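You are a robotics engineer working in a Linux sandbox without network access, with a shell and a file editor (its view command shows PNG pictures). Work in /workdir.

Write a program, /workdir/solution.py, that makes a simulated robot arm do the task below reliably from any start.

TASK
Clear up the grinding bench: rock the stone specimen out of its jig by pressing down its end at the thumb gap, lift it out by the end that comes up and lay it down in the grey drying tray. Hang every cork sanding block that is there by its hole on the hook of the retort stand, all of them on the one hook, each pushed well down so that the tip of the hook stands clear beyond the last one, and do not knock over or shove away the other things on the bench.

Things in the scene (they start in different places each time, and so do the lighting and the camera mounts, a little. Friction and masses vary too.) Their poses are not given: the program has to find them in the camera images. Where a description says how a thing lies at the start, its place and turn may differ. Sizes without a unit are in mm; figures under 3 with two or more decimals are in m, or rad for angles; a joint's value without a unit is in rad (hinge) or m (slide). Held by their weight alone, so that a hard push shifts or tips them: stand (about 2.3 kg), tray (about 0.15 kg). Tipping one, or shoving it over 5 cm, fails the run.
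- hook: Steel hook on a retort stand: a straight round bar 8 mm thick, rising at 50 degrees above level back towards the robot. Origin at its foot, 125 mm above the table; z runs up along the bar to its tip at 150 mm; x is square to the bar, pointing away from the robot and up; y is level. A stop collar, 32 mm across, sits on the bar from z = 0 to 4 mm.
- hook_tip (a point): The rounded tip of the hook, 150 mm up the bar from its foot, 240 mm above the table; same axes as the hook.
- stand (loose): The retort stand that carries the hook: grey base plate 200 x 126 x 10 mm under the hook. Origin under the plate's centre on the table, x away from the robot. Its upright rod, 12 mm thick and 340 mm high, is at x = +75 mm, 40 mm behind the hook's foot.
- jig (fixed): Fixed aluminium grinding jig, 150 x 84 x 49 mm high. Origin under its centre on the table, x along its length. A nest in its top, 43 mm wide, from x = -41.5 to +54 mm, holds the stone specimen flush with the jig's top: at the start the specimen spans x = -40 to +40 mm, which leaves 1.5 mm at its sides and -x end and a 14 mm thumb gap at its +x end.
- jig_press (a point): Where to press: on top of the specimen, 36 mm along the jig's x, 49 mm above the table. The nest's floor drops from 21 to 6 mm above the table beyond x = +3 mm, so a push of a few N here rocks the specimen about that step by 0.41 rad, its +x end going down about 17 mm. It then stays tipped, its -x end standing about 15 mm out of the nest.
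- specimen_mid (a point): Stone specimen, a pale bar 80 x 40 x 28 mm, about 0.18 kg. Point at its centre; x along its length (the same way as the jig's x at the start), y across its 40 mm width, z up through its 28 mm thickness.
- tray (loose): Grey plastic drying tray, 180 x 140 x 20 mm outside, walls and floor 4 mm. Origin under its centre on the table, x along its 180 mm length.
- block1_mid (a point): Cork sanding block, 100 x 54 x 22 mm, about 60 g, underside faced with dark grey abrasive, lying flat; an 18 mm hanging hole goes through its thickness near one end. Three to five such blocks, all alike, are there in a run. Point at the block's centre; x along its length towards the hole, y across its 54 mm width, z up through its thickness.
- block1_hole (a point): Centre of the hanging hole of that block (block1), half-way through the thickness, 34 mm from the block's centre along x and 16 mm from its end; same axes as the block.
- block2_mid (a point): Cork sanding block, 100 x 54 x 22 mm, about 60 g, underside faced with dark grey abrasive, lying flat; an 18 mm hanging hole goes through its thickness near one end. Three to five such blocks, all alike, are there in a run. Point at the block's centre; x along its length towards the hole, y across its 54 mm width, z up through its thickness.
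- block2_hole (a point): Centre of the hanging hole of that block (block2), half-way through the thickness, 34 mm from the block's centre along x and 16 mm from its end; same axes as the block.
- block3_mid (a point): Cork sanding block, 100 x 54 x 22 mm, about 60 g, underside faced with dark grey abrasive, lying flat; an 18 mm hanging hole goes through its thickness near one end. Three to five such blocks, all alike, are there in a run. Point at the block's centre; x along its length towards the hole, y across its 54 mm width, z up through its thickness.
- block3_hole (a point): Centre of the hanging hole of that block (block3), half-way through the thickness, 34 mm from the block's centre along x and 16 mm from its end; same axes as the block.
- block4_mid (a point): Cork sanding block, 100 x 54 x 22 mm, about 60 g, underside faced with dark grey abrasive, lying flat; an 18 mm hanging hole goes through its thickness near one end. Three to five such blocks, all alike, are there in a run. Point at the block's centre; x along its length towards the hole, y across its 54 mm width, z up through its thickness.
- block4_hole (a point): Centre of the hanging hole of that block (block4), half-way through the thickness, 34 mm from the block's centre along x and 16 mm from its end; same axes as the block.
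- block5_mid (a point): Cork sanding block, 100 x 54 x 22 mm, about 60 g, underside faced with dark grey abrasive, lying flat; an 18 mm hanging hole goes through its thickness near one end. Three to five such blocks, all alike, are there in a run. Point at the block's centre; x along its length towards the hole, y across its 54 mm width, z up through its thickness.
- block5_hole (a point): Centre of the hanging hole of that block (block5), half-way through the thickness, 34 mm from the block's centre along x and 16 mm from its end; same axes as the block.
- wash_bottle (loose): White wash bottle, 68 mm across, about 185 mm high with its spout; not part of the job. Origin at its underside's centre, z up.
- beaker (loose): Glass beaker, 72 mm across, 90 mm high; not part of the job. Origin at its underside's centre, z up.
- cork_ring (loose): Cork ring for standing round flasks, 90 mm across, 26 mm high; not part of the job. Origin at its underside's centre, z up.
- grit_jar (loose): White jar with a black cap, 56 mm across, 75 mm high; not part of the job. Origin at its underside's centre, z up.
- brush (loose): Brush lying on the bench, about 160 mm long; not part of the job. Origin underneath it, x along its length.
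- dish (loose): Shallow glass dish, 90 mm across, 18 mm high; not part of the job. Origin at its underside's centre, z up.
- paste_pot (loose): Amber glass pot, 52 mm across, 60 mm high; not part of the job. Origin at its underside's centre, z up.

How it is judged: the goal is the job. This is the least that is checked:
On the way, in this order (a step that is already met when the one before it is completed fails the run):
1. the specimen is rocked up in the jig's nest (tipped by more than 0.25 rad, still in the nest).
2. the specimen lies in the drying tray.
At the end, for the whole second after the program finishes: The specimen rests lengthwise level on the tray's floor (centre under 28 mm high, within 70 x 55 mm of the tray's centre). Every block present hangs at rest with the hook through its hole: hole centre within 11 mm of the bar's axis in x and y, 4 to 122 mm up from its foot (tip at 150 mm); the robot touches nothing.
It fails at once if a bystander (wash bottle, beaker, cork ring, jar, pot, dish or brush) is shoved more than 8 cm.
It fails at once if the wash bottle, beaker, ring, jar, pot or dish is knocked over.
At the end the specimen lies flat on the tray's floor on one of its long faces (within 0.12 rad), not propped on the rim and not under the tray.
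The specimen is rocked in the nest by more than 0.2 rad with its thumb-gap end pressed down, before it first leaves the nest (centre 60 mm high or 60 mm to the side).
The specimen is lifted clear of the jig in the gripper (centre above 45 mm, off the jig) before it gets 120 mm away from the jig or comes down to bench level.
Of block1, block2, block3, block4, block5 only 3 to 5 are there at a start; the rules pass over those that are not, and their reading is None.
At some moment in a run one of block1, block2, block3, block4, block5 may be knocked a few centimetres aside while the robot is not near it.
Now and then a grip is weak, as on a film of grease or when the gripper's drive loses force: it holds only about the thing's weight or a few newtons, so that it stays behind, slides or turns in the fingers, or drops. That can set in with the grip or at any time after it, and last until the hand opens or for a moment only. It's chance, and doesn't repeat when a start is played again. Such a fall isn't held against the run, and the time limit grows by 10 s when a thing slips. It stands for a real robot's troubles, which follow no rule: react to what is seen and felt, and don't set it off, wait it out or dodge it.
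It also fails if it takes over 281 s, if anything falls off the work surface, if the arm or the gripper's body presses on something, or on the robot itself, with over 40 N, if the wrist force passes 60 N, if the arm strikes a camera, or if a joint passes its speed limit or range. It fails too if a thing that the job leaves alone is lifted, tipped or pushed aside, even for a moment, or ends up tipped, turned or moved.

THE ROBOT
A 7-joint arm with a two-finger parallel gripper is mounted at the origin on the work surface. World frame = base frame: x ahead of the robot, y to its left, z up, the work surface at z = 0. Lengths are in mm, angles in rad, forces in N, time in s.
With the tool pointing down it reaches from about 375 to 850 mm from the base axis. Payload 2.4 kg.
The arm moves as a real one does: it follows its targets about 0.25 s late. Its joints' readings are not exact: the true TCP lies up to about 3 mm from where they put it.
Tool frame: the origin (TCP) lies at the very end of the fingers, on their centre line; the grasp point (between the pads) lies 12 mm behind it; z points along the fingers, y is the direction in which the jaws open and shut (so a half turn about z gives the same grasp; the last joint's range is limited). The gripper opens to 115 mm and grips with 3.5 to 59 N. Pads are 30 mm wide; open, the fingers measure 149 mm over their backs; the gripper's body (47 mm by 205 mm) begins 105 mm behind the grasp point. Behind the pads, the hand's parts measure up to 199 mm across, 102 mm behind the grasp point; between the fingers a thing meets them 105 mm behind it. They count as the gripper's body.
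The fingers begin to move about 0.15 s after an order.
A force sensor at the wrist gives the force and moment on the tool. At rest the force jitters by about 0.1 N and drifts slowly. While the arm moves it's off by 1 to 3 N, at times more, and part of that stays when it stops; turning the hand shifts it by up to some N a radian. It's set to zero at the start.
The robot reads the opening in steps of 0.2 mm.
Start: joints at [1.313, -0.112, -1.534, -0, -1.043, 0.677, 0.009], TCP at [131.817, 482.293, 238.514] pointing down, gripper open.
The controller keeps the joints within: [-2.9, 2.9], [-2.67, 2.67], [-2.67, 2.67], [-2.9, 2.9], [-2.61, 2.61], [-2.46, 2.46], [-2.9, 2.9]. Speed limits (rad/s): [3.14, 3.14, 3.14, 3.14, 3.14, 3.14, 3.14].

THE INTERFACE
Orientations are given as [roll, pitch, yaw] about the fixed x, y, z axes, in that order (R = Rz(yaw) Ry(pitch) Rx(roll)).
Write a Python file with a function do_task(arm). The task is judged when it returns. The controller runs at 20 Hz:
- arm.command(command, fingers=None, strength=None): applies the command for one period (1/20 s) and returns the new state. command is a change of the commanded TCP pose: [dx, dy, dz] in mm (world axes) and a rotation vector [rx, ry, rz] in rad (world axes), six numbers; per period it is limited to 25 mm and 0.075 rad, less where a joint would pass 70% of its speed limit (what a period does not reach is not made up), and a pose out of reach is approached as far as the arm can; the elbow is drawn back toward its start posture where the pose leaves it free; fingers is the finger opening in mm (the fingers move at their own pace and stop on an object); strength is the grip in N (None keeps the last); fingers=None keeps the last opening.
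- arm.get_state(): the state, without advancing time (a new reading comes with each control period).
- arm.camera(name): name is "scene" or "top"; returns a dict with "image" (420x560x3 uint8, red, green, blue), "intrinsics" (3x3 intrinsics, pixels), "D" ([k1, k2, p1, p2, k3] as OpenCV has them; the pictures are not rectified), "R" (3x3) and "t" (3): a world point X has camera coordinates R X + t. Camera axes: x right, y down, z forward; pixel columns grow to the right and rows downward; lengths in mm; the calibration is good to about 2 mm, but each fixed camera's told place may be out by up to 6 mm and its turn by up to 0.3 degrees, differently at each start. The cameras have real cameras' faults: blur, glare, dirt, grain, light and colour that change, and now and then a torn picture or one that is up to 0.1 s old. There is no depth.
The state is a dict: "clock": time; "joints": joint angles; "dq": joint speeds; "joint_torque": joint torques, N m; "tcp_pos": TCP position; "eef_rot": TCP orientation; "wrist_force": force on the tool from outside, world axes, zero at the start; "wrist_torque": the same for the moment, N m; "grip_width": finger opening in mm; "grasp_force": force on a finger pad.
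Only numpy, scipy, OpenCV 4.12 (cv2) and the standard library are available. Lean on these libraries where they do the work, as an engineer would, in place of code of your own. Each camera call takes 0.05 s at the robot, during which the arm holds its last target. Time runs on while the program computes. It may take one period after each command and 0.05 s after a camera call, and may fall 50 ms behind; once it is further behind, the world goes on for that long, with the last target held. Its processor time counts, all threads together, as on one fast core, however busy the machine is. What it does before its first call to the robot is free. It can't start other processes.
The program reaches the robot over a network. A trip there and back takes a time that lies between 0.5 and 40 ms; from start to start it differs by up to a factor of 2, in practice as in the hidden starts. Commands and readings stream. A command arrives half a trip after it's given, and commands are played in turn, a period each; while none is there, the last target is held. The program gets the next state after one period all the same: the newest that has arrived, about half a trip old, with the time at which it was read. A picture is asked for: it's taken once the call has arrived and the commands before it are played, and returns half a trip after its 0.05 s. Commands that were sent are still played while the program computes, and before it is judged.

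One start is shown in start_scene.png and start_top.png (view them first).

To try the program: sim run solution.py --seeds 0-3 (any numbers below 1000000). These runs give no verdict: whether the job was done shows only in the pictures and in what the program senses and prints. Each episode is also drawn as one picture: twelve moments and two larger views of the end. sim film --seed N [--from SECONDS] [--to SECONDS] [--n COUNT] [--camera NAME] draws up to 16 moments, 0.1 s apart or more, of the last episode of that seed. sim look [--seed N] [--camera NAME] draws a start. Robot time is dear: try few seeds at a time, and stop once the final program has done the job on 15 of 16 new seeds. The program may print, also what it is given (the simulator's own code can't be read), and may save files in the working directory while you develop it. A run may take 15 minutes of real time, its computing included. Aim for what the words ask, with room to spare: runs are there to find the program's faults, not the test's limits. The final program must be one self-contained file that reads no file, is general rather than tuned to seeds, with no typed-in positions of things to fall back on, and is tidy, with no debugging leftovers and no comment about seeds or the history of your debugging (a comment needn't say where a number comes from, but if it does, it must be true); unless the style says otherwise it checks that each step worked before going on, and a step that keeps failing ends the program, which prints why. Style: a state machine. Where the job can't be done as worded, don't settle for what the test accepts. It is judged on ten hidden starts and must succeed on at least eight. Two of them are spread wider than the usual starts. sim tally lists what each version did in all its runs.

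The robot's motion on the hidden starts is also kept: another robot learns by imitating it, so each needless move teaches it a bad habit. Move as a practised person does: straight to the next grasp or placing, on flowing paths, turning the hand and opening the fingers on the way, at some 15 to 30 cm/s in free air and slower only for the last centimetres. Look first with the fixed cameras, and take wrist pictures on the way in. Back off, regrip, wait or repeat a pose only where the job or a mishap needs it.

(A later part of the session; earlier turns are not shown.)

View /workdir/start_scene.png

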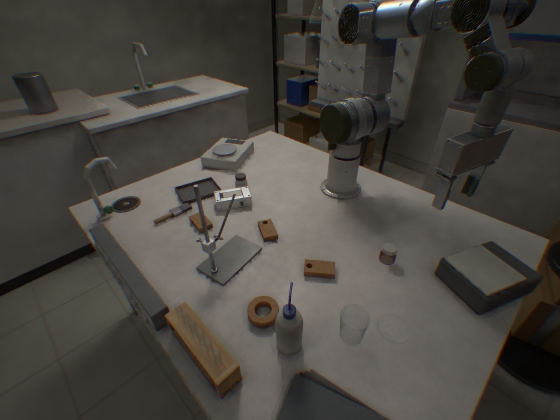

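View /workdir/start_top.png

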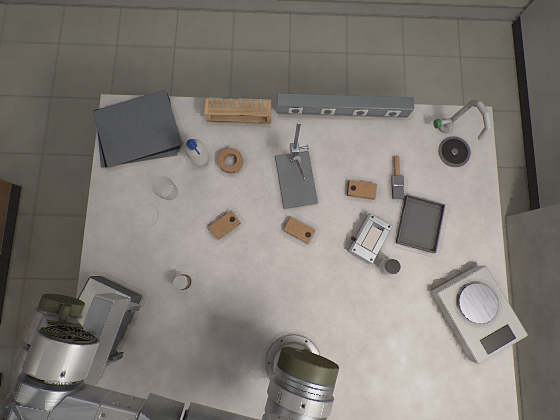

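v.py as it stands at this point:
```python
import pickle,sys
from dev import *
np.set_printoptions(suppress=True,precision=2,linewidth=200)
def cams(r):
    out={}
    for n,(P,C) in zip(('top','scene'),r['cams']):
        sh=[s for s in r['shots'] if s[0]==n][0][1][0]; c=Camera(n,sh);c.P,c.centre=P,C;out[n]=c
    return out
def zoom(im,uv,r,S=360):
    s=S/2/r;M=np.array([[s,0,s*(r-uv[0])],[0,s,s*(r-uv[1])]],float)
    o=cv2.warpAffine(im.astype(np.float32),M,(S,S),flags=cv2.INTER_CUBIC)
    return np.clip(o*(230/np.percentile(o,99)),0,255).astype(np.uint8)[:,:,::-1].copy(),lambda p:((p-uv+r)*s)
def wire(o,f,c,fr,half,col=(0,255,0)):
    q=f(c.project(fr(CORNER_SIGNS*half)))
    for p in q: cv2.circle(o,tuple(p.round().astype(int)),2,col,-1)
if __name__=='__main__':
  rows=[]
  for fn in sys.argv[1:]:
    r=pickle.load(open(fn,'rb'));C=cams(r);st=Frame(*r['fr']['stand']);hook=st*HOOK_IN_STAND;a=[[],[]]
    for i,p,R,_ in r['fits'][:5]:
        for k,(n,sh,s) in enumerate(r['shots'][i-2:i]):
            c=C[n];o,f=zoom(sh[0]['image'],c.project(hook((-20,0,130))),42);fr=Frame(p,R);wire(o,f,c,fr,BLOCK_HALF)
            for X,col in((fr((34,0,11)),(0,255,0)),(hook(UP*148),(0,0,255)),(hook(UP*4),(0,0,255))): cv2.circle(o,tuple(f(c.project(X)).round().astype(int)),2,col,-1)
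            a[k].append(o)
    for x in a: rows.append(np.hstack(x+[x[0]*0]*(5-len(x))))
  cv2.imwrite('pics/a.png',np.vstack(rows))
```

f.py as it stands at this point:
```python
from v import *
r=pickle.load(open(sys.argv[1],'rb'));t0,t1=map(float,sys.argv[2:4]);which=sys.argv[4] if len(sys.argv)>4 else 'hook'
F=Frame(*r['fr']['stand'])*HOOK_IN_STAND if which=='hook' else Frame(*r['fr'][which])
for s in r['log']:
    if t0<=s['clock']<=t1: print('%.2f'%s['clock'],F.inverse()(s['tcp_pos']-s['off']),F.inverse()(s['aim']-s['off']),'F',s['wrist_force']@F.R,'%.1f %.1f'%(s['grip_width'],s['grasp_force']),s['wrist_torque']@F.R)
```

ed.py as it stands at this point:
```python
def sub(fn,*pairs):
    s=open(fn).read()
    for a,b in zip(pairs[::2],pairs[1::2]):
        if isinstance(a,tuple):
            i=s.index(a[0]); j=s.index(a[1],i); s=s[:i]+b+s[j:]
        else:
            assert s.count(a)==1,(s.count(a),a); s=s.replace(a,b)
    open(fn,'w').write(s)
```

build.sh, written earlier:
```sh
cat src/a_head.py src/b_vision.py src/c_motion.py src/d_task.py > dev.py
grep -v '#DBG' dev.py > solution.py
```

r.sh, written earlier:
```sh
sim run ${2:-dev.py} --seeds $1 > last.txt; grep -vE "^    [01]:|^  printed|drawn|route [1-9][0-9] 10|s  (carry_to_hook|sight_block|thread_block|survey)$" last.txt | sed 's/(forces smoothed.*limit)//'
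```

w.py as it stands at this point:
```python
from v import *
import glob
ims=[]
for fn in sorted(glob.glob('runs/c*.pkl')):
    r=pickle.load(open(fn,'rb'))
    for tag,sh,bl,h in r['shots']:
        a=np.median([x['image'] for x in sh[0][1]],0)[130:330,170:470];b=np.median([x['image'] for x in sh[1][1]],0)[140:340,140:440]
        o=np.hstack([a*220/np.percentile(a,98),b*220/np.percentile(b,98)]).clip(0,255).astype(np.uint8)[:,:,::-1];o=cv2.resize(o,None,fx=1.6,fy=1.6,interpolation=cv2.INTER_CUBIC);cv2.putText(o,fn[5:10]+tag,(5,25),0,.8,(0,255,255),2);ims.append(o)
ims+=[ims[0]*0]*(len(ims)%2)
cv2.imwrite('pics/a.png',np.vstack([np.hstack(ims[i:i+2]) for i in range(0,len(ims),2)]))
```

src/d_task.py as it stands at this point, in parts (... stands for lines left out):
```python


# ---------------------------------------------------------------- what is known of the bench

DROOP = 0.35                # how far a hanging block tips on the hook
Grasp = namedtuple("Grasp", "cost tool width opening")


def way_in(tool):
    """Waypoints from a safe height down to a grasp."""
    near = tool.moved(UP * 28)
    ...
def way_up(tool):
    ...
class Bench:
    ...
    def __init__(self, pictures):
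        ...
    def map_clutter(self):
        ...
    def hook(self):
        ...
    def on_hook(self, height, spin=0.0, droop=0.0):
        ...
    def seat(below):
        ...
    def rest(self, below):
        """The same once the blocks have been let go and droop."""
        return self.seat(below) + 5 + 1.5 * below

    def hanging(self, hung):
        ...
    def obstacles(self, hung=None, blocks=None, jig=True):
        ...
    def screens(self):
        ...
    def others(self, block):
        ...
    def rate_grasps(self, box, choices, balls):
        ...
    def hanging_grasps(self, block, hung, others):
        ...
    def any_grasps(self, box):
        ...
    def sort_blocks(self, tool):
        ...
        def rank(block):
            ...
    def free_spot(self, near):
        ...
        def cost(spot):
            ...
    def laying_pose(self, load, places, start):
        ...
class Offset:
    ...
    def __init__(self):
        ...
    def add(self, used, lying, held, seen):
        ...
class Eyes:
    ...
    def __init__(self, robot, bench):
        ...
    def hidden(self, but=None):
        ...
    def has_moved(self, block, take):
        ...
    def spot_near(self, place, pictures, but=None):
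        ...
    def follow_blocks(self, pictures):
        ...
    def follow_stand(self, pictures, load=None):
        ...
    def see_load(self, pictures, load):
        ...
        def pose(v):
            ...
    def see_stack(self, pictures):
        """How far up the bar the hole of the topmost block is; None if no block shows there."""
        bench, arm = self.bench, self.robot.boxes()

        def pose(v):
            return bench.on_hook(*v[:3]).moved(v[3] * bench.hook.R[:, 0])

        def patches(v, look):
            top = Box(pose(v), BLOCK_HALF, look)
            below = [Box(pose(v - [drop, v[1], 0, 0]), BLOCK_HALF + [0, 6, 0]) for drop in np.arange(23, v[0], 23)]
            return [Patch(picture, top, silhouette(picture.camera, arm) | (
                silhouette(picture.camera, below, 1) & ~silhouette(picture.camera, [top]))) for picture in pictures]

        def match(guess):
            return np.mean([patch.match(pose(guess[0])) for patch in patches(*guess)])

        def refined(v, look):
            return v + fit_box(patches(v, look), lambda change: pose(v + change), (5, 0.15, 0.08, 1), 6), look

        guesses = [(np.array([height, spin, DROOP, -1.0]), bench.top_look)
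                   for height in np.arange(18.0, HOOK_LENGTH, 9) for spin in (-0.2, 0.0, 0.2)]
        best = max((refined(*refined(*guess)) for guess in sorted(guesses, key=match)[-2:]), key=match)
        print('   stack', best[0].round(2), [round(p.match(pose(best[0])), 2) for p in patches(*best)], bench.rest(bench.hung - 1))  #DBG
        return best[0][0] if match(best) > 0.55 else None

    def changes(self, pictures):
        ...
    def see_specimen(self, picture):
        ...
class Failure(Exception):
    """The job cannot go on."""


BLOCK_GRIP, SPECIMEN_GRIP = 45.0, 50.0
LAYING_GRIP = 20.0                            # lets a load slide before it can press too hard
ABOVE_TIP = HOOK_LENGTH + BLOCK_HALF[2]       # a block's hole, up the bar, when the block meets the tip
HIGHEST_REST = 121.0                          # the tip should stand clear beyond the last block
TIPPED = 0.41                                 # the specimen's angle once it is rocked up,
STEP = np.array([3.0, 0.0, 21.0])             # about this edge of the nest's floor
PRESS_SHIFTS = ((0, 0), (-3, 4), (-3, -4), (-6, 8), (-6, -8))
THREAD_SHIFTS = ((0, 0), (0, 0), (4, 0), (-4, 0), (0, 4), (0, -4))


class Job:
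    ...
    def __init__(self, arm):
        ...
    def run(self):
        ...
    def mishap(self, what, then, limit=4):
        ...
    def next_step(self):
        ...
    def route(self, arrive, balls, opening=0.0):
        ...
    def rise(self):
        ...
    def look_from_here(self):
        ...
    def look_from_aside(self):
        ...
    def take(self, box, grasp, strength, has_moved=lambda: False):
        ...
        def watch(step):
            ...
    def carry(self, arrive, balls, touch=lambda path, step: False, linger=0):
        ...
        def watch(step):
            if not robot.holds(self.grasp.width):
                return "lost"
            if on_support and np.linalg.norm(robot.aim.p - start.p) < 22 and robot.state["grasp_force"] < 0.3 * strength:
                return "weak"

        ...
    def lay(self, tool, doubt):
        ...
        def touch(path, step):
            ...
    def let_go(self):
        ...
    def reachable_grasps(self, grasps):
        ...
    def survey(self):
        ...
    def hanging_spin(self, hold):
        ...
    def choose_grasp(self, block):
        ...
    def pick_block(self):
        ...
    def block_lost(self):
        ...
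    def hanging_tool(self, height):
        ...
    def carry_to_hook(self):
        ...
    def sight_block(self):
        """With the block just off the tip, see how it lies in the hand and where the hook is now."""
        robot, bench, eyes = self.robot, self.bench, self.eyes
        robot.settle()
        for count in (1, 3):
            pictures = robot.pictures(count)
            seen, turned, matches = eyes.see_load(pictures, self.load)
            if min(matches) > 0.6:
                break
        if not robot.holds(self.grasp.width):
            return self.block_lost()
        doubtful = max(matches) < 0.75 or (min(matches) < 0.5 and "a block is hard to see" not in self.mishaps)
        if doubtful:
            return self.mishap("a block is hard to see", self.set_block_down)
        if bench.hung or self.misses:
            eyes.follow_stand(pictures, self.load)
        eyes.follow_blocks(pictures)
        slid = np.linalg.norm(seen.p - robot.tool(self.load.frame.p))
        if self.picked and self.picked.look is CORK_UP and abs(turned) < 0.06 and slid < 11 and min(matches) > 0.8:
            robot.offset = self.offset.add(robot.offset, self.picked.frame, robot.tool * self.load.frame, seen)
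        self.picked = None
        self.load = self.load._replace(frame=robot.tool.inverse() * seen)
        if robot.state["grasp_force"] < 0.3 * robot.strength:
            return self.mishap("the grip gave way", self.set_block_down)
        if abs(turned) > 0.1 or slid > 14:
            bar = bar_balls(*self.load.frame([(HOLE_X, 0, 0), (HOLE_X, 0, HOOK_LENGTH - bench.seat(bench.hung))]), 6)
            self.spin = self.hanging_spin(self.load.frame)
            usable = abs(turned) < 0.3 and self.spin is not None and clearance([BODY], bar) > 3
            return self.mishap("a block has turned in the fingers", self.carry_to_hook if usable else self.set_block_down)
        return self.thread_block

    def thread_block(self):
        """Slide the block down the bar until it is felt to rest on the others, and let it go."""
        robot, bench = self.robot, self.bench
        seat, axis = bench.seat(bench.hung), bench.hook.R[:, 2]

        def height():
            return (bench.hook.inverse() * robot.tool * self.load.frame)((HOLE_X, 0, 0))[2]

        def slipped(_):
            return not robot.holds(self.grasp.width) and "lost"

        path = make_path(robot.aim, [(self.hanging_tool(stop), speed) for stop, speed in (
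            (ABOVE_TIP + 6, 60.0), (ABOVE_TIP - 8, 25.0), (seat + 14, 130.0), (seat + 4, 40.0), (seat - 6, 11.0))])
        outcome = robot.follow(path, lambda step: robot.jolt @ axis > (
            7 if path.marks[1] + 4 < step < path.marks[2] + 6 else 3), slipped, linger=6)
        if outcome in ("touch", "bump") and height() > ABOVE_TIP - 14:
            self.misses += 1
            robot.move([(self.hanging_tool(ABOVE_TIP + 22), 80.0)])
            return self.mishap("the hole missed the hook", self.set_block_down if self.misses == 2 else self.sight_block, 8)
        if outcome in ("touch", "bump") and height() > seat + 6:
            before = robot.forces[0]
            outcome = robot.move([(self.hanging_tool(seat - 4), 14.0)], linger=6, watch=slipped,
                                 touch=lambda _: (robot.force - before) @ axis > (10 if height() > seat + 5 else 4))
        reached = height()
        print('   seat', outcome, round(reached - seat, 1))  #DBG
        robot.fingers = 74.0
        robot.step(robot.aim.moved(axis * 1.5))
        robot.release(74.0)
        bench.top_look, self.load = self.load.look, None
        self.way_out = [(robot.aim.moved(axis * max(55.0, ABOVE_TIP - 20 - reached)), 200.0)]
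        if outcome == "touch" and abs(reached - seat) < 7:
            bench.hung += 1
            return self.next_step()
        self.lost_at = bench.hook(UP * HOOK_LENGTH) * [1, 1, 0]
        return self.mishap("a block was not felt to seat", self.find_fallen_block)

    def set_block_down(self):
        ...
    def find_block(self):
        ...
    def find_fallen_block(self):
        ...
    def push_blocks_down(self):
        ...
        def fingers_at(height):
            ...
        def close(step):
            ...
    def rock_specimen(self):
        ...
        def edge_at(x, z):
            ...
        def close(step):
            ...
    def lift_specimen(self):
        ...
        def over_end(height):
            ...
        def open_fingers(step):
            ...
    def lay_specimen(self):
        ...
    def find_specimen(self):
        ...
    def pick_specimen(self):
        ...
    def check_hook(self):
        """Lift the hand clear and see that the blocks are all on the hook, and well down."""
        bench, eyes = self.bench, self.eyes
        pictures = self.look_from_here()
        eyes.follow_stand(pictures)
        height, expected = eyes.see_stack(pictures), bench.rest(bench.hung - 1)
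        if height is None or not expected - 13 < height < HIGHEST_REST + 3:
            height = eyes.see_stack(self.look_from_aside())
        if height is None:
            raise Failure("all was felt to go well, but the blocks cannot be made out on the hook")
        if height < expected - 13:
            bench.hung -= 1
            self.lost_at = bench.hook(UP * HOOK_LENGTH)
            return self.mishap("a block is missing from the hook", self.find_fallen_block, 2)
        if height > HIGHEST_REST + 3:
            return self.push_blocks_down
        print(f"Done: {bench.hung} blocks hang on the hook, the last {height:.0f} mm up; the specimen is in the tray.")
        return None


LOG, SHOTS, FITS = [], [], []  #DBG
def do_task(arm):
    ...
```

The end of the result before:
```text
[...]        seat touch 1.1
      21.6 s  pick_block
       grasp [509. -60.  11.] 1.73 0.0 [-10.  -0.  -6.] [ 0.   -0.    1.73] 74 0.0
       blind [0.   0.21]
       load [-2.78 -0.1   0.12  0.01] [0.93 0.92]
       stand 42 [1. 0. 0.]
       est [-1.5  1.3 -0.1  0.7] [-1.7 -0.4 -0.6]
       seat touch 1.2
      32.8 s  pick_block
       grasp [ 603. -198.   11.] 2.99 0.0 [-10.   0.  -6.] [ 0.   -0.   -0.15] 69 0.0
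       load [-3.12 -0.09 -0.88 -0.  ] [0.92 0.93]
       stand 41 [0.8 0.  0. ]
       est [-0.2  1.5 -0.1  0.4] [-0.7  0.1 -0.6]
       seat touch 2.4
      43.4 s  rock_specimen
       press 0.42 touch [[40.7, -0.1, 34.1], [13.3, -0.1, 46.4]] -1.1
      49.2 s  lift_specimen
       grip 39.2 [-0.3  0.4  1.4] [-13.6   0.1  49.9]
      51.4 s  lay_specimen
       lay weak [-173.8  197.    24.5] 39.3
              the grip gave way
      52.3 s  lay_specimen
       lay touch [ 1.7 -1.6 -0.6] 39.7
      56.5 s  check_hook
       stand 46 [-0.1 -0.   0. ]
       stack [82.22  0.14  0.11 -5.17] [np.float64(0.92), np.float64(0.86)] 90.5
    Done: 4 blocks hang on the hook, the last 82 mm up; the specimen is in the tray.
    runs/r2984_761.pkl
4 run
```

```bash
cd /workdir; cat > e.py <<'E'
from v import *
import re
txt=open('last.txt').read();ims=[]
for seed,fn in zip(re.findall(r'^seed (\d+): ',txt,re.M),re.findall(r'runs/\S+pkl',txt)):
    r=pickle.load(open(fn,'rb'));C=cams(r);hook=Frame(*r['fr']['stand'])*HOOK_IN_STAND;tray=Frame(*r['fr']['tray'])
    (_,a,_),(_,b,_)=r['shots'][-2:];a,b=[np.median([x['image'] for x in s],0) for s in(a,b)]
    o=np.hstack([zoom(a,C['top'].project(hook(UP*70)),45,240)[0],zoom(b,C['scene'].project(hook(UP*70)),45,240)[0],zoom(a,C['top'].project(tray.p),45,240)[0],zoom(b,C['scene'].project(tray.p),35,240)[0]])
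    cv2.putText(o,seed,(5,25),0,.8,(0,255,255),2);ims.append(o)
    w=[s['clock'] for s in r['log'] if 0.3<s['grasp_force']<12 and s['grip_width']>20];print(seed,'low pad force at',sorted(set(int(x) for x in w)))
ims+=[ims[0]*0]*(len(ims)%2)
cv2.imwrite('pics/a.png',np.vstack([np.hstack(ims[i:i+2]) for i in range(0,len(ims),2)]))
E
python3 e.py; python3 f.py runs/r3129_644.pkl 9 13.6 | awk 'NR%4==0'; python3 f.py runs/r2895_512.pkl 37.8 41.8 | awk 'NR%4==0'
```

View /workdir/pics/a.png

```text
1 low pad force at [50, 72]
3 low pad force at [54, 65]
4 low pad force at [4]
5 low pad force at [6]
9.19 [-46.45   1.85 184.52] [-45.91  -0.66 179.  ] F [-0.68 -1.52 -0.69] 53.6 16.8 [-0.02  0.93  0.03]
9.39 [-45.96   0.37 180.39] [-45.91  -0.66 179.  ] F [-0.98 -1.5  -0.4 ] 53.6 16.8 [-0.05  0.93  0.05]
9.73 [-44.57  -2.64 178.05] [-44.69  -2.72 177.32] F [-0.6  -1.42 -0.33] 53.6 16.8 [-0.03  0.93  0.03]
9.93 [-44.61  -3.24 177.3 ] [-45.99  -1.88 171.55] F [-0.66 -1.68  0.19] 53.6 16.8 [-0.04  0.92  0.03]
10.13 [-47.59  -2.57 171.53] [-47.8   -0.72 162.24] F [-0.87 -1.41  0.18] 53.6 16.8 [-0.06  0.91  0.02]
10.33 [-49.45  -0.56 163.3 ] [-48.31  -0.38 155.95] F [-0.73 -1.65 -0.4 ] 53.6 16.8 [-0.04  0.9   0.03]
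10.53 [-48.74  -0.12 157.38] [-48.31  -0.37 150.64] F [-0.54 -1.28 -0.17] 53.6 16.8 [-0.03  0.9   0.03]
10.73 [-47.7   -0.53 152.04] [-48.31  -0.35 137.91] F [-0.7  -1.32 -0.89] 53.6 16.8 [-0.03  0.89  0.03]
10.93 [-44.99  -1.52 141.88] [-48.31  -0.32 114.3 ] F [-0.47 -1.51  0.24] 53.6 16.8 [-0.04  0.9   0.03]
11.13 [-46.69  -0.84 120.42] [-48.31  -0.29  88.3 ] F [-1.07 -1.05 -1.08] 53.6 16.8 [-0.03  0.93  0.03]
11.33 [-47.52  -0.55  95.11] [-48.31  -0.26  62.3 ] F [-0.75 -1.25 -0.01] 53.6 16.8 [-0.05  0.89  0.03]
11.53 [-50.9   -0.55  68.26] [-48.31  -0.22  37.15] F [-0.83 -0.82  0.11] 53.6 16.8 [-0.05  0.88  0.04]
11.73 [-53.45  -0.36  42.45] [-48.31  -0.2   20.22] F [ 0.28 -0.94 -1.  ] 53.6 16.8 [-0.06  0.63  0.04]
11.93 [-53.44   0.39  24.19] [-48.31  -0.19  13.43] F [ 0.33 -1.19 -1.29] 53.6 16.8 [-0.04  0.79  0.05]
12.13 [-50.16  -0.03  15.78] [-48.31  -0.19  10.54] F [-0.   -1.33 -0.62] 53.6 16.8 [-0.04  0.88  0.02]
12.33 [-48.68  -0.23  11.83] [-48.31  -0.19   8.34] F [-0.58 -1.54 -0.47] 53.6 16.8 [-0.04  0.9   0.02]
12.53 [-48.08  -0.34   9.24] [-48.31  -0.18   6.14] F [-0.61 -1.3   0.35] 53.6 16.8 [-0.01  0.85  0.03]
12.73 [-48.22  -0.27   6.85] [-48.31  -0.18   4.18] F [-0.7  -1.26  0.02] 53.6 16.8 [-0.03  0.87  0.03]
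12.93 [-48.03  -0.26   4.87] [-48.31  -0.18   3.33] F [-0.26 -0.94  0.51] 53.6 16.8 [-0.01  0.79  0.04]
13.13 [-47.91  -0.34   3.78] [-48.31  -0.18   3.29] F [-0.05 -1.25  1.27] 53.6 16.8 [-0.01  0.76  0.04]
13.33 [-47.83  -0.41   3.47] [-48.31  -0.18   3.29] F [-0.45 -1.11  1.21] 53.6 16.8 [0.01 0.79 0.04]
13.53 [-47.67  -0.56   3.41] [-48.31  -0.18   4.79] F [-0.41 -1.46 -0.07] 55.1 0.0 [-0.03  0.75  0.03]
37.98 [-43.51  -1.22 179.47] [-44.35  -0.78 177.9 ] F [-2.14  3.08 -1.5 ] 53.6 18.6 [0.06 0.93 0.07]
38.31 [-44.29  -0.66 178.1 ] [-44.31  -0.69 177.34] F [-1.93  3.23 -1.45] 53.6 18.6 [0.05 0.9  0.06]
38.51 [-44.11  -0.17 177.37] [-43.89  -0.97 171.37] F [-2.51  3.35 -1.11] 53.6 18.6 [0.05 0.93 0.06]
38.71 [-43.52   0.2  172.59] [-43.27  -1.37 161.58] F [-1.93  3.02 -1.19] 53.6 18.6 [0.06 0.89 0.08]
38.91 [-44.51  -1.03 163.54] [-43.07  -1.47 155.02] F [-2.96  2.9  -1.41] 53.6 18.6 [0.06 0.92 0.04]
39.11 [-44.53  -1.76 156.31] [-43.07  -1.45 149.82] F [-1.81  3.21 -1.48] 53.6 18.6 [0.05 0.92 0.08]
39.31 [-43.96  -1.69 150.54] [-43.07  -1.4  137.8 ] F [-2.28  3.65 -1.37] 53.6 18.6 [0.06 0.91 0.08]
39.51 [-43.7   -1.45 139.57] [-43.07  -1.3  114.69] F [-1.87  3.09 -1.14] 53.6 18.6 [0.06 0.91 0.05]
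39.71 [-44.4   -0.92 119.46] [-43.07  -1.2   92.57] F [-1.3   3.62 -1.82] 53.6 18.6 [0.07 0.91 0.08]
39.91 [-45.12  -0.77  98.18] [-43.07  -1.15  80.92] F [-2.5   2.92 -1.65] 53.6 18.6 [0.05 0.92 0.05]
40.11 [-43.92  -1.08  84.85] [-43.07  -1.13  76.55] F [-2.48  3.17 -1.56] 53.6 18.6 [0.06 0.91 0.07]
40.31 [-43.05  -0.98  78.62] [-43.07  -1.12  74.26] F [-1.97  3.34 -1.19] 53.6 18.6 [0.05 0.91 0.06]
40.51 [-42.73  -0.91  75.4 ] [-43.07  -1.11  72.06] F [-2.24  3.13 -1.2 ] 53.6 18.6 [0.07 0.9  0.07]
40.71 [-42.83  -1.    72.85] [-43.07  -1.1   69.88] F [-1.97  3.42 -1.16] 53.6 18.6 [0.08 0.89 0.07]
40.91 [-42.69  -1.    70.7 ] [-43.07  -1.1   68.38] F [-1.98  3.19  0.17] 53.6 18.6 [0.07 0.9  0.07]
41.11 [-42.63  -0.98  69.02] [-43.07  -1.09  68.05] F [-1.79  3.45  0.75] 53.6 18.6 [0.05 0.83 0.09]
41.31 [-42.86  -1.01  68.3 ] [-43.07  -1.09  68.05] F [-1.62  3.31  0.88] 53.8 18.6 [0.07 0.8  0.08]
41.51 [-42.84  -1.01  68.17] [-43.07  -1.1   69.55] F [-1.88  3.4   0.58] 53.8 18.6 [0.09 0.84 0.07]
41.71 [-43.03  -1.05  68.07] [-43.07  -1.1   69.55] F [-2.18  3.4  -1.19] 65.2 0.0 [0.07 0.82 0.06]
```

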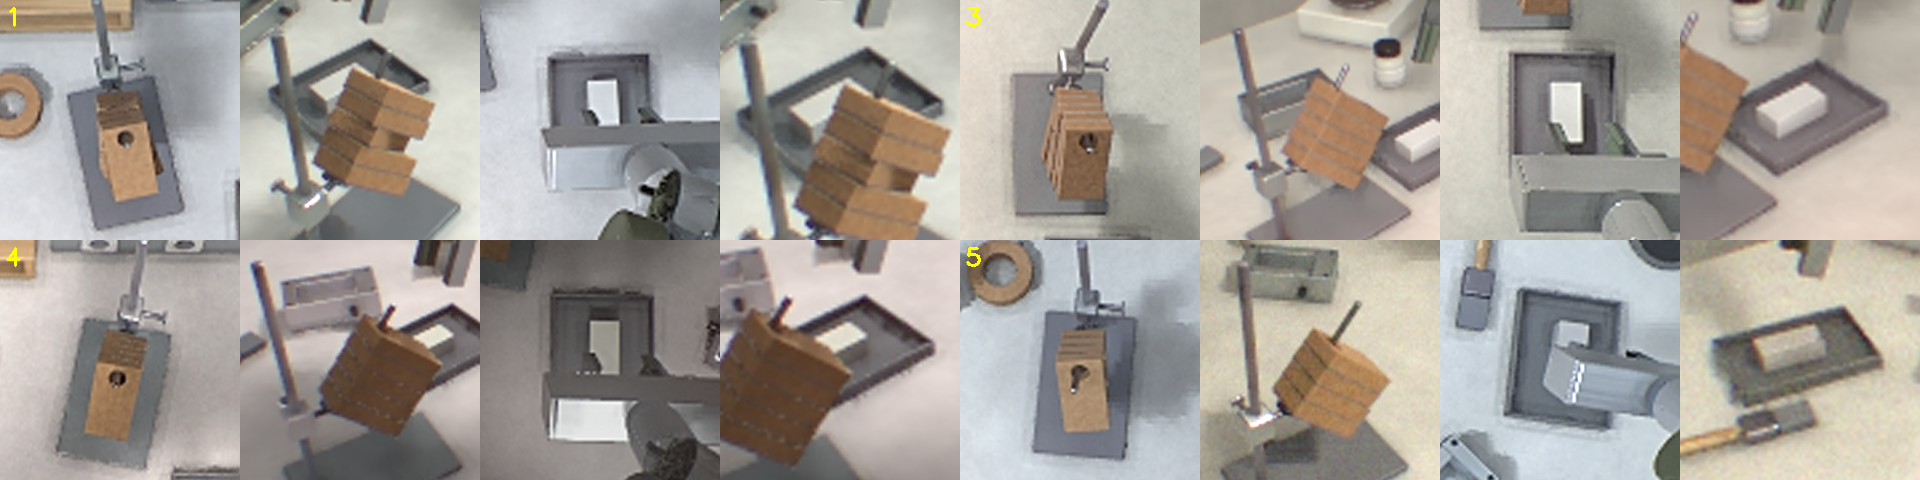

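```bash
cd /workdir; python3 f.py runs/r2884_643.pkl 26.4 27.8 | cut -c1-110| awk '{print $1,$(NF-4),$(NF-3),$(NF-2)}' | tr '\n' ';'; python3 - <<'E'
from ed import sub
sub('src/d_task.py',
'DROOP = 0.35                # how far a hanging block tips on the hook','DROOP = 0.35                # how far a hanging block may tip on the hook',
'return self.seat(below) + 5 + 1.5 * below','return self.seat(below) + 4',
'np.array([height, spin, DROOP, -1.0])','np.array([height, spin, DROOP / 2, -3.0])',
'(5, 0.15, 0.08, 1)','(5, 0.15, 0.08, 2)',
'''robot.state["grasp_force"] < 0.3 * strength''','''robot.state["grasp_force"] < 0.6 * strength''',
'''        if robot.state["grasp_force"] < 0.3 * robot.strength:
            return self.mishap("the grip gave way", self.set_block_down)
''','',
'''        self.lost_at = bench.hook(UP * HOOK_LENGTH) * [1, 1, 0]
        return self.mishap("a block was not felt to seat", self.find_fallen_block)
''','''        self.way_out = [(robot.aim.moved(axis * (ABOVE_TIP + 25 - reached)), 200.0)]
        return self.mishap("a block was not felt to seat", self.see_block_hang, 6)

    def see_block_hang(self):
        """See from beyond the tip whether the block just let go is on the hook."""
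        bench = self.bench
        height = self.eyes.see_stack(self.look_from_here())
        if height and abs(height - bench.rest(bench.hung)) < 9:
            bench.hung += 1
            return self.next_step()
        self.lost_at = bench.hook(UP * HOOK_LENGTH)
        return self.find_fallen_block
''',
'(seat + 14, 130.0)','(seat + 14, 115.0)',
'HIGHEST_REST = 121.0  ','HIGHEST_REST = 117.0  ','< HIGHEST_REST + 3:','< HIGHEST_REST:','> HIGHEST_REST + 3:','> HIGHEST_REST:',
"print('   stack', best[0].round(2), [round(p.match(pose(best[0])), 2) for p in patches(*best)]","print('   stack', best[0].round(2).tolist(), np.round([p.match(pose(best[0])) for p in patches(*best)], 2)")
E
cat >> build.sh <<'E'
cat dev.py inject.py > inj.py
E
cat > inject.py <<'E'

def INJECT(job):
    """Test only: let the fingers go slack at a chosen moment of a carry."""
    import os,json
    r=job.robot; real=r.arm.command; plan=None; st={'state':None,'n':0,'count':{},'until':0}
    rng=np.random.default_rng(int.from_bytes(os.urandom(4),'big'))
    plan=json.load(open('/workdir/plan.json'))
    todo={(a,b):rng.uniform(c,d) for a,b,c,d in plan}
    for name in {p[0] for p in plan}:
        def wrapf(f,name):
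            def g():
                st['count'][name]=st['count'].get(name,0)+1; st['state']=(name,st['count'][name]); st['n']=0
                o=f(); st['state']=None; return o
            g.__name__=name; return g
        setattr(job,name,wrapf(getattr(job,name),name))
    class Arm:
        def __getattr__(s,k): return getattr(arm,k)
        def command(s,c,f=None,k=None):
            st['n']+=1
            if st['state'] in todo and st['n']*.05>todo[st['state']]:
                print('   INJECT',st['state'],round(todo.pop(st['state']),1),r.tool.p.round()); st['until']=5; st['w']=r.width+2.5
            if st['until']>0: st['until']-=1; f=st['w']
            return arm.command(c,f,k)
    arm=r.arm; r.arm=Arm()
E
echo '[["carry_to_hook",1,0.6,1.6],["carry_to_hook",3,1.2,2.2],["lay_specimen",1,1.2,2.4]]' > plan.json
sh build.sh; sh r.sh 6,7,8,10 inj.py | grep -vE " (est|stand) "
```

```text
26.44 62.6 0.0 [-0.02;26.49 56.6 0.0 [-0.03;26.54 53.3 45.0 [-0.02;26.59 53.1 45.0 [-0.05;26.64 53.1 45.0 [-0.05;26.69 53.1 45.0 [-0.04;26.74 53.5 17.6 [-0.04;26.79 53.8 12.9 [-0.03;26.84 53.8 12.4 [-0.03;26.89 53.8 12.4 [-0.;26.94 53.8 12.4 [-0.03;26.99 0.0 [-0.03 0.05;27.04 59.6 0.0 [-0.02;27.09 65.2 0.0 [-0.02;27.14 70.5 0.0 [-0.01;27.19 72.9 0.0 [-0.01;27.24 73.5 0.0 [-0.01;27.29 73.9 0.0 [-0.02;27.34 73.9 0.0 [-0.02;27.39 72.5 0.0 [-0.02;27.44 68.1 0.0 [-0.02;27.49 62.6 0.0 [-0.04;27.54 56.6 0.0 [-0.03;27.59 53.3 45.0 [-0.03;27.64 53.1 45.0 [-0.02;27.69 53.1 45.0 [-0.04;27.74 53.1 45.0 [-0.01;27.79 53.1 45.0 [-0.03;seed 6: ran (62.28 s, 1.07 s of it while the program computed)
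  peaks : {'wrist_N': 9.75, 'joint_speed': 0.54}
       0.0 s  pick_block
       grasp [494. 333.  11.] 2.68 0.0 [-10.   0.  -6.] [ 0.   -0.    2.68] 74 0.0
       INJECT ('carry_to_hook', 1) 1.2 [509. 314. 146.]
              a block slipped out of the fingers
       6.3 s  find_block
       near [(0.0, array([134., -43.,  11.]), np.float64(0.79)), (np.float64(0.97), array([-6., 27., 11.]), np.float64(0.93))]
       7.0 s  pick_block
       grasp [508. 291.  11.] 2.08 16.1 [20.  0. -3.] [0.17 0.1  2.08] 63 0.0
       load [ 2.4  -0.9   2.1  -0.01] [0.87 0.88]
       seat touch 1.9
      16.9 s  pick_block
       grasp [448. 218.  11.] -2.06 0.0 [-10.   0.  -6.] [ 0.   -0.   -2.06] 74 0.0
       INJECT ('carry_to_hook', 3) 2.2 [509. 138. 220.]
              a block slipped out of the fingers
      23.9 s  find_block
       near [(0.0, array([15., -3., 11.]), np.float64(0.37)), (np.float64(0.94), array([  4., -11.,  11.]), np.float64(0.96))]
      24.5 s  pick_block
       grasp [538.  94.  11.] -0.39 1.5 [-20.   0.  -6.] [ 0.   -0.   -0.39] 71 0.0
       load [ 0.02  5.01  4.3  -0.18] [0.76 0.87]
              a block has turned in the fingers
       load [-1.43 -0.43  0.94  0.03] [0.84 0.88]
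       seat touch 0.7
      34.3 s  pick_block
       grasp [455. -18.  11.] 2.42 0.0 [-10.  -0.  -6.] [ 0.   -0.    2.42] 74 0.0
       load [-0.89 -0.36  1.32 -0.01] [0.88 0.9 ]
       seat touch 1.8
      45.5 s  rock_specimen
       press 0.42 touch [[39.0, -1.6, 35.3], [11.7, -1.5, 47.6]] -0.6
      49.9 s  lift_specimen
       grip 39.0 [-0.3  0.3  1.3] [-13.6  -0.2  50.5]
      52.1 s  lay_specimen
       INJECT ('lay_specimen', 1) 1.9 [ 467. -322.  136.]
       lay lost [-16.8   5.6  91.6] 35.7
              the specimen slipped
      55.0 s  find_specimen
       specimen 0.6 [ 582.5 -352.5   14. ] [40. 20. 14.]
      59.7 s  check_hook
       stack [61.71, 0.01, 0.13, -3.66] [0.9  0.92] 63.0
    Done: 3 blocks hang on the hook, the last 62 mm up; the specimen is in the tray.
    runs/r3256_501.pkl
seed 7: stopped at 82.36 s: the program stopped with an error, or used up its computing time (82.36 s, 5.18 s of it while the program computed)
  peaks : {'wrist_N': 35.13, 'joint_speed': 0.4}
    Traceback (most recent call last):
      File "/workdir/inj.py", line 1782, in do_task
        pickle.dump(dict(log=LOG, shots=SHOTS, fits=FITS, hung=b.hung, cams=[(c.P, c.centre) for c in job.robot.cameras.values()], fr={k: (getattr(b, k).p, getattr(b, k).R) for k in ('stand', 'jig', 'tray')}), open(name, 'wb'))  #DBG
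        ~~~~~~~~~~~^^^^^^^^^^^^^^^^^^^^^^^^^^^^^^^^^^^^^^^^^^^^^^^^^^^^^^^^^^^^^^^^^^^^^^^^^^^^^^^^^^^^^^^^^^^^^^^^^^^^^^^^^^^^^^^^^^^^^^^^^^^^^^^^^^^^^^^^^^^^^^^^^^^^^^^^^^^^^^^^^^^^^^^^^^^^^^^^^^^^^^^^^^^^^^^^^^^^^^^^^^^^^^^^
    OSError: [Errno 27] File too large
       0.0 s  pick_block
       grasp [540. 183.  11.] -2.72 0.0 [-10.   0.  -6.] [ 0.   -0.    0.42] 74 0.0
       INJECT ('carry_to_hook', 1) 1.4 [540. 169. 179.]
              a block slipped out of the fingers
       7.1 s  find_block
       near [(0.0, array([135., 115.,  11.]), np.float64(0.64)), (np.float64(0.98), array([-24.,  -1.,  11.]), np.float64(0.96))]
       7.9 s  pick_block
       grasp [501. 147.  11.] -1.57 3.0 [-30.   0.  -6.] [ 0.   -0.   -1.57] 68 0.0
       load [-2.97 -0.4  -0.42 -0.  ] [0.95 0.97]
       seat touch -0.1
      19.3 s  pick_block
       grasp [291. 314.  11.] -0.33 0.0 [-10.   0.  -6.] [ 0.   -0.   -0.33] 70 0.0
       INJECT ('carry_to_hook', 3) 1.8 [403. 182. 203.]
              a block slipped out of the fingers
      25.6 s  find_block
       near [(0.0, array([-97., 125.,  11.]), np.float64(0.66)), (np.float64(0.92), array([13., 37., 11.]), np.float64(0.94))]
      26.3 s  pick_block
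       grasp [499. 125.  11.] -0.58 4.5 [-10.   0.  -6.] [ 0.   -0.   -0.58] 64 0.0
              a grasp failed
      28.8 s  find_block
       near [(0.0, array([137.,   1.,   0.]), np.float64(0.0)), (np.float64(0.88), array([  9., -31.,   0.]), np.float64(0.62))]
      29.0 s  find_fallen_block
       route 6 3 0
       near [(0.0, array([137., -80.,   0.]), np.float64(0.4)), (np.float64(0.71), array([ 1.,  1., -0.]), np.float64(0.88))]
       blind [0.   0.25]
       fallen 0.79 [525. 157.  72.] [-0.22 -0.25  0.94] True
       stack [22.21, 0.09, 0.24, 2.39] [0.49 0.39] 41.0
      29.5 s  pick_block
       grasp [525. 157.  72.] -0.78 4.9 [ 1.  0. -6.] [-0.19  0.17 -0.72] 71 None
       route -7 -9 0
              a grasp failed
      30.7 s  find_block
       near [(0.0, array([ 74.,  14., -61.]), np.float64(0.0)), (np.float64(0.94), array([-34., -44., -61.]), np.float64(0.47))]
      31.7 s  find_fallen_block
       route 6 3 0
       near [(np.float64(0.99), array([-49., -25.,   0.]), np.float64(1.0)), (np.float64(0.67), array([-48., -24.,   0.]), np.float64(1.0))]
       fallen 0.89 [487. 115.  11.] [-0. -0.  1.] True
      35.0 s  pick_block
       grasp [487. 115.  11.] -0.54 42.4 [-0. -0.  0.] [ 0.43 -0.26 -2.11] 108 None
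      40.8 s  set_block_down
              a block has been laid down for a new grasp
      44.3 s  find_block
       near [(0.0, array([ -94., -123.,   11.]), np.float64(0.0)), (np.float64(0.97), array([ 2.,  3., 11.]), np.float64(1.0))]
      45.7 s  pick_block
       grasp [349. 204.  11.] -0.01 0.0 [-10.   0.  -6.] [ 0.   -0.   -0.01] 74 0.0
       load [-1.47 -0.95  1.53  0.02] [0.98 0.95]
       seat touch 0.8
      55.2 s  pick_block
       grasp [478. 314.  11.] 0.33 0.0 [-10.  -0.  -6.] [ 0.   -0.    0.33] 74 0.0
              a block has moved
      57.1 s  find_block
       near [(0.0, array([ 136., -102.,    0.]), np.float64(0.72)), (np.float64(0.68), array([1., 1., 0.]), np.float64(1.0))]
      57.7 s  find_fallen_block
       fallen 0.77 [477. 314.  11.] [-0.  0.  1.] True
       stack [40.56, 0.0, 0.17, -2.33] [0.89 0.57] 63.0
      60.5 s  pick_block
       grasp [477. 314.  11.] 0.33 0.0 [-10.   0.  -6.] [-0.    0.    0.33] 74 0.0
              a block has moved
      63.4 s  find_block
       near [(0.0, array([136., -98.,   0.]), np.float64(0.79)), (np.float64(0.68), array([2., 1., 0.]), np.float64(1.0))]
      64.0 s  find_fallen_block
       fallen 0.77 [477. 314.  11.] [-0.  0.  1.] True
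       stack [40.59, 0.0, 0.17, -2.32] [0.89 0.58] 63.0
      66.8 s  pick_block
       grasp [477. 314.  11.] 0.33 0.0 [-10.   0.  -6.] [0.   0.   0.33] 74 0.0
              a block has moved
      69.7 s  find_block
       near [(0.0, array([136., -98.,   0.]), np.float64(0.79)), (np.float64(0.67), array([ 1.,  1., -0.]), np.float64(1.0))]
      70.3 s  find_fallen_block
       fallen 0.77 [477. 314.  11.] [0. 0. 1.] True
       stack [41.19, 0.0, 0.17, -2.1] [0.89 0.59] 63.0
      73.1 s  pick_block
       grasp [477. 314.  11.] 0.33 0.0 [-10.   0.  -6.] [0.   0.   0.33] 74 0.0
              a block has moved
      76.0 s  find_block
       near [(0.0, array([136., -98.,   0.]), np.float64(0.79)), (np.float64(0.68), array([1., 1., 0.]), np.float64(1.0))]
      76.6 s  find_fallen_block
       fallen 0.77 [477. 314.  11.] [-0.  0.  1.] True
       stack [40.5, 0.0, 0.17, -2.8] [0.89 0.57] 63.0
      79.4 s  pick_block
       grasp [477. 314.  11.] 0.33 0.0 [-10.  -0.  -6.] [0.   0.   0.33] 74 0.0
    Stopped: a block has moved, 5 times.
    runs/r2852_548.pkl
seed 8: ran (57.06 s, 0.9 s of it while the program computed)
  peaks : {'wrist_N': 13.66, 'joint_speed': 0.52}
       0.0 s  pick_block
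       grasp [459. 121.  11.] -0.12 0.0 [-10.   0.  -6.] [ 0.   -0.   -0.12] 74 0.0
              the grip gave way
              the grip gave way
       INJECT ('carry_to_hook', 3) 1.3 [474.  74. 177.]
              a block slipped out of the fingers
       8.7 s  find_block
       near [(0.0, array([32., 30., 11.]), np.float64(0.49)), (np.float64(0.94), array([ 8., -1., 11.]), np.float64(1.0))]
       9.4 s  pick_block
       grasp [522. -13.  11.] 0.29 1.5 [-20.   0.  -6.] [ 0.   -0.    0.29] 74 0.0
       load [-0.9  -4.52  6.54 -0.15] [0.93 0.77]
              a block has turned in the fingers
       load [-0.73  0.19 -1.29 -0.  ] [0.91 0.81]
       near [(np.float64(0.99), array([ 3., 35.,  0.]), np.float64(1.0)), (np.float64(0.84), array([ 5., 56.,  0.]), np.float64(1.0))]
       seat touch 2.1
      19.6 s  pick_block
       grasp [419. -95.  11.] -0.51 0.0 [-10.   0.  -6.] [ 0.   -0.   -0.51] 74 0.0
       load [ 0.63 -4.7   1.83 -0.02] [0.89 0.74]
       near [(np.float64(0.96), array([ 2., 37.,  0.]), np.float64(1.0)), (np.float64(0.74), array([ 2., 32.,  0.]), np.float64(0.91))]
       seat touch 1.5
      28.6 s  pick_block
       grasp [ 520. -279.   11.] -2.44 1.2 [-2.  0. -6.] [ 0.   -0.   -2.44] 71 0.0
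       load [-0.52 -5.4   0.38 -0.02] [0.82 0.7 ]
       seat touch 1.5
      40.0 s  rock_specimen
       press 0.42 touch [[40.2, 0.1, 35.1], [12.8, 0.1, 47.3]] -0.3
      43.6 s  lift_specimen
       grip 39.0 [ 2.3 10.6  2.7] [-13.    3.9  50.4]
      46.0 s  lay_specimen
       lay lost [ 88.2 320.1  34.4] 26.4
              the specimen slipped back into the nest
      47.5 s  lift_specimen
       grip 39.0 [ 2.3 10.5  1.3] [-13.9   3.8  50.3]
      49.5 s  lay_specimen
       lay touch [ 1.  -1.1  2.4] 39.7
      53.7 s  check_hook
       stack [61.57, 0.01, 0.12, -3.19] [0.87 0.83] 63.0
    Done: 3 blocks hang on the hook, the last 62 mm up; the specimen is in the tray.
    runs/r3204_727.pkl
seed 10: ran (66.33 s, 1.27 s of it while the program computed)
  peaks : {'wrist_N': 17.26, 'joint_speed': 0.48}
       0.0 s  pick_block
       grasp [482. 349.  11.] -0.33 0.0 [-10.   0.  -6.] [ 0.   -0.   -0.33] 74 0.0
       INJECT ('carry_to_hook', 1) 1.4 [473. 352.   5.]
              the grip gave way
              the grip gave way
       INJECT ('carry_to_hook', 3) 1.2 [474. 304. 162.]
              a block slipped out of the fingers
       8.8 s  find_block
       near [(0.0, array([-116.,   -1.,   11.]), np.float64(0.0)), (np.float64(0.94), array([-7.,  6., 11.]), np.float64(0.85))]
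       9.5 s  pick_block
       grasp [457. 190.  11.] -0.64 3.0 [-30.   0.  -6.] [ 0.   -0.   -0.64] 72 0.0
       load [-4.01  3.03 10.34  0.  ] [0.9  0.69]
       seat touch -2.6
      18.7 s  pick_block
       grasp [542. 235.  11.] 0.69 0.0 [-10.   0.  -6.] [ 0.   -0.    0.69] 74 0.0
       load [-0.39 -1.49  4.68  0.01] [0.92 0.93]
       near [(np.float64(0.99), array([43., -8.,  0.]), np.float64(1.0)), (np.float64(0.97), array([ 44., -11.,   0.]), np.float64(1.0))]
       seat touch 2.9
      28.3 s  pick_block
       grasp [ 692. -178.   11.] -1.02 0.0 [-10.   0.  -6.] [ 0.   -0.   -1.02] 74 0.0
       load [ 0.35 -0.3   3.64 -0.01] [0.92 0.91]
       seat touch 3.4
      38.2 s  rock_specimen
       press 0.42 touch [[41.0, -0.5, 34.0], [13.6, -0.5, 46.2]] -1.0
      42.7 s  lift_specimen
       grip 39.2 [-0.3  0.5  1.1] [-13.8  -0.2  49.9]
      45.0 s  lay_specimen
       INJECT ('lay_specimen', 1) 1.4 [ 525. -285.  132.]
       lay lost [ 29.8 -76.1 118. ] 35.7
              the specimen slipped
      47.3 s  find_specimen
       specimen 0.41 [ 505.  -202.5   14. ] [40. 20. 14.]
      51.0 s  pick_specimen
       grasp 10.0 80.0 [ -0. -15.  -6.] [ 0.   -0.   -1.39]
      56.5 s  lay_specimen
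       lay touch [ 0.6 -0.2  0.1] 80.0
              the specimen needs a look
      59.7 s  find_specimen
       specimen 0.6 [ 480. -105.   14.] [40. 20. 14.]
      63.8 s  check_hook
       stack [60.53, 0.01, 0.06, -2.0] [0.88 0.94] 63.0
    Done: 3 blocks hang on the hook, the last 61 mm up; the specimen is in the tray.
    runs/r3252_545.pkl
4 run
```

```bash
cd /workdir; python3 - <<'E'
import pickle
for fn,a,b in(('runs/r3204_727.pkl',4,7.5),('runs/r3204_727.pkl',45.6,47.2)):
    print(' '.join('%.2f:%.0f/%.0f'%(s['clock'],s['grip_width'],s['grasp_force']) for s in pickle.load(open(fn,'rb'))['log'] if a<s['clock']<b))
E
python3 v.py runs/r3204_727.pkl runs/r3252_545.pkl
```

View /workdir/pics/a.png

```text
4.03:74/0 4.08:74/0 4.13:74/0 4.18:74/0 4.23:74/0 4.28:74/0 4.33:74/0 4.38:74/0 4.43:74/0 4.48:74/0 4.53:74/0 4.58:74/0 4.63:74/0 4.68:74/0 4.73:73/0 4.78:68/0 4.83:63/0 4.88:57/0 4.93:53/45 4.98:53/45 5.03:53/45 5.08:53/45 5.13:53/19 5.18:54/4 5.23:54/2 5.28:54/2 5.33:55/0 5.38:60/0 5.43:65/0 5.48:71/0 5.53:73/0 5.58:74/0 5.63:74/0 5.68:74/0 5.73:73/0 5.78:68/0 5.83:63/0 5.88:57/0 5.93:53/45 5.98:53/45 6.03:53/45 6.08:53/45 6.13:53/19 6.18:54/3 6.23:54/2 6.28:54/2 6.33:55/0 6.38:60/0 6.43:65/0 6.48:71/0 6.53:73/0 6.58:74/0 6.63:74/0 6.68:74/0 6.73:73/0 6.78:68/0 6.83:63/0 6.88:57/0 6.93:53/45 6.98:53/45 7.03:53/45 7.08:53/45 7.13:53/45 7.18:53/45 7.23:53/45 7.28:53/45 7.33:53/45 7.38:53/45 7.43:53/45 7.48:53/45
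45.64:62/0 45.69:62/0 45.74:62/0 45.79:61/0 45.84:56/0 45.89:50/0 45.94:45/4 45.99:39/50 46.04:39/50 46.09:39/50 46.14:39/50 46.19:39/36 46.24:39/33 46.29:39/33 46.34:39/32 46.39:39/32 46.44:39/32 46.49:39/32 46.54:39/32 46.59:39/32 46.64:39/32 46.69:39/32 46.74:39/32 46.79:38/33 46.84:26/0 46.89:14/0 46.94:5/0 46.99:2/0 47.04:3/0 47.09:7/0 47.14:13/0 47.19:19/0
```

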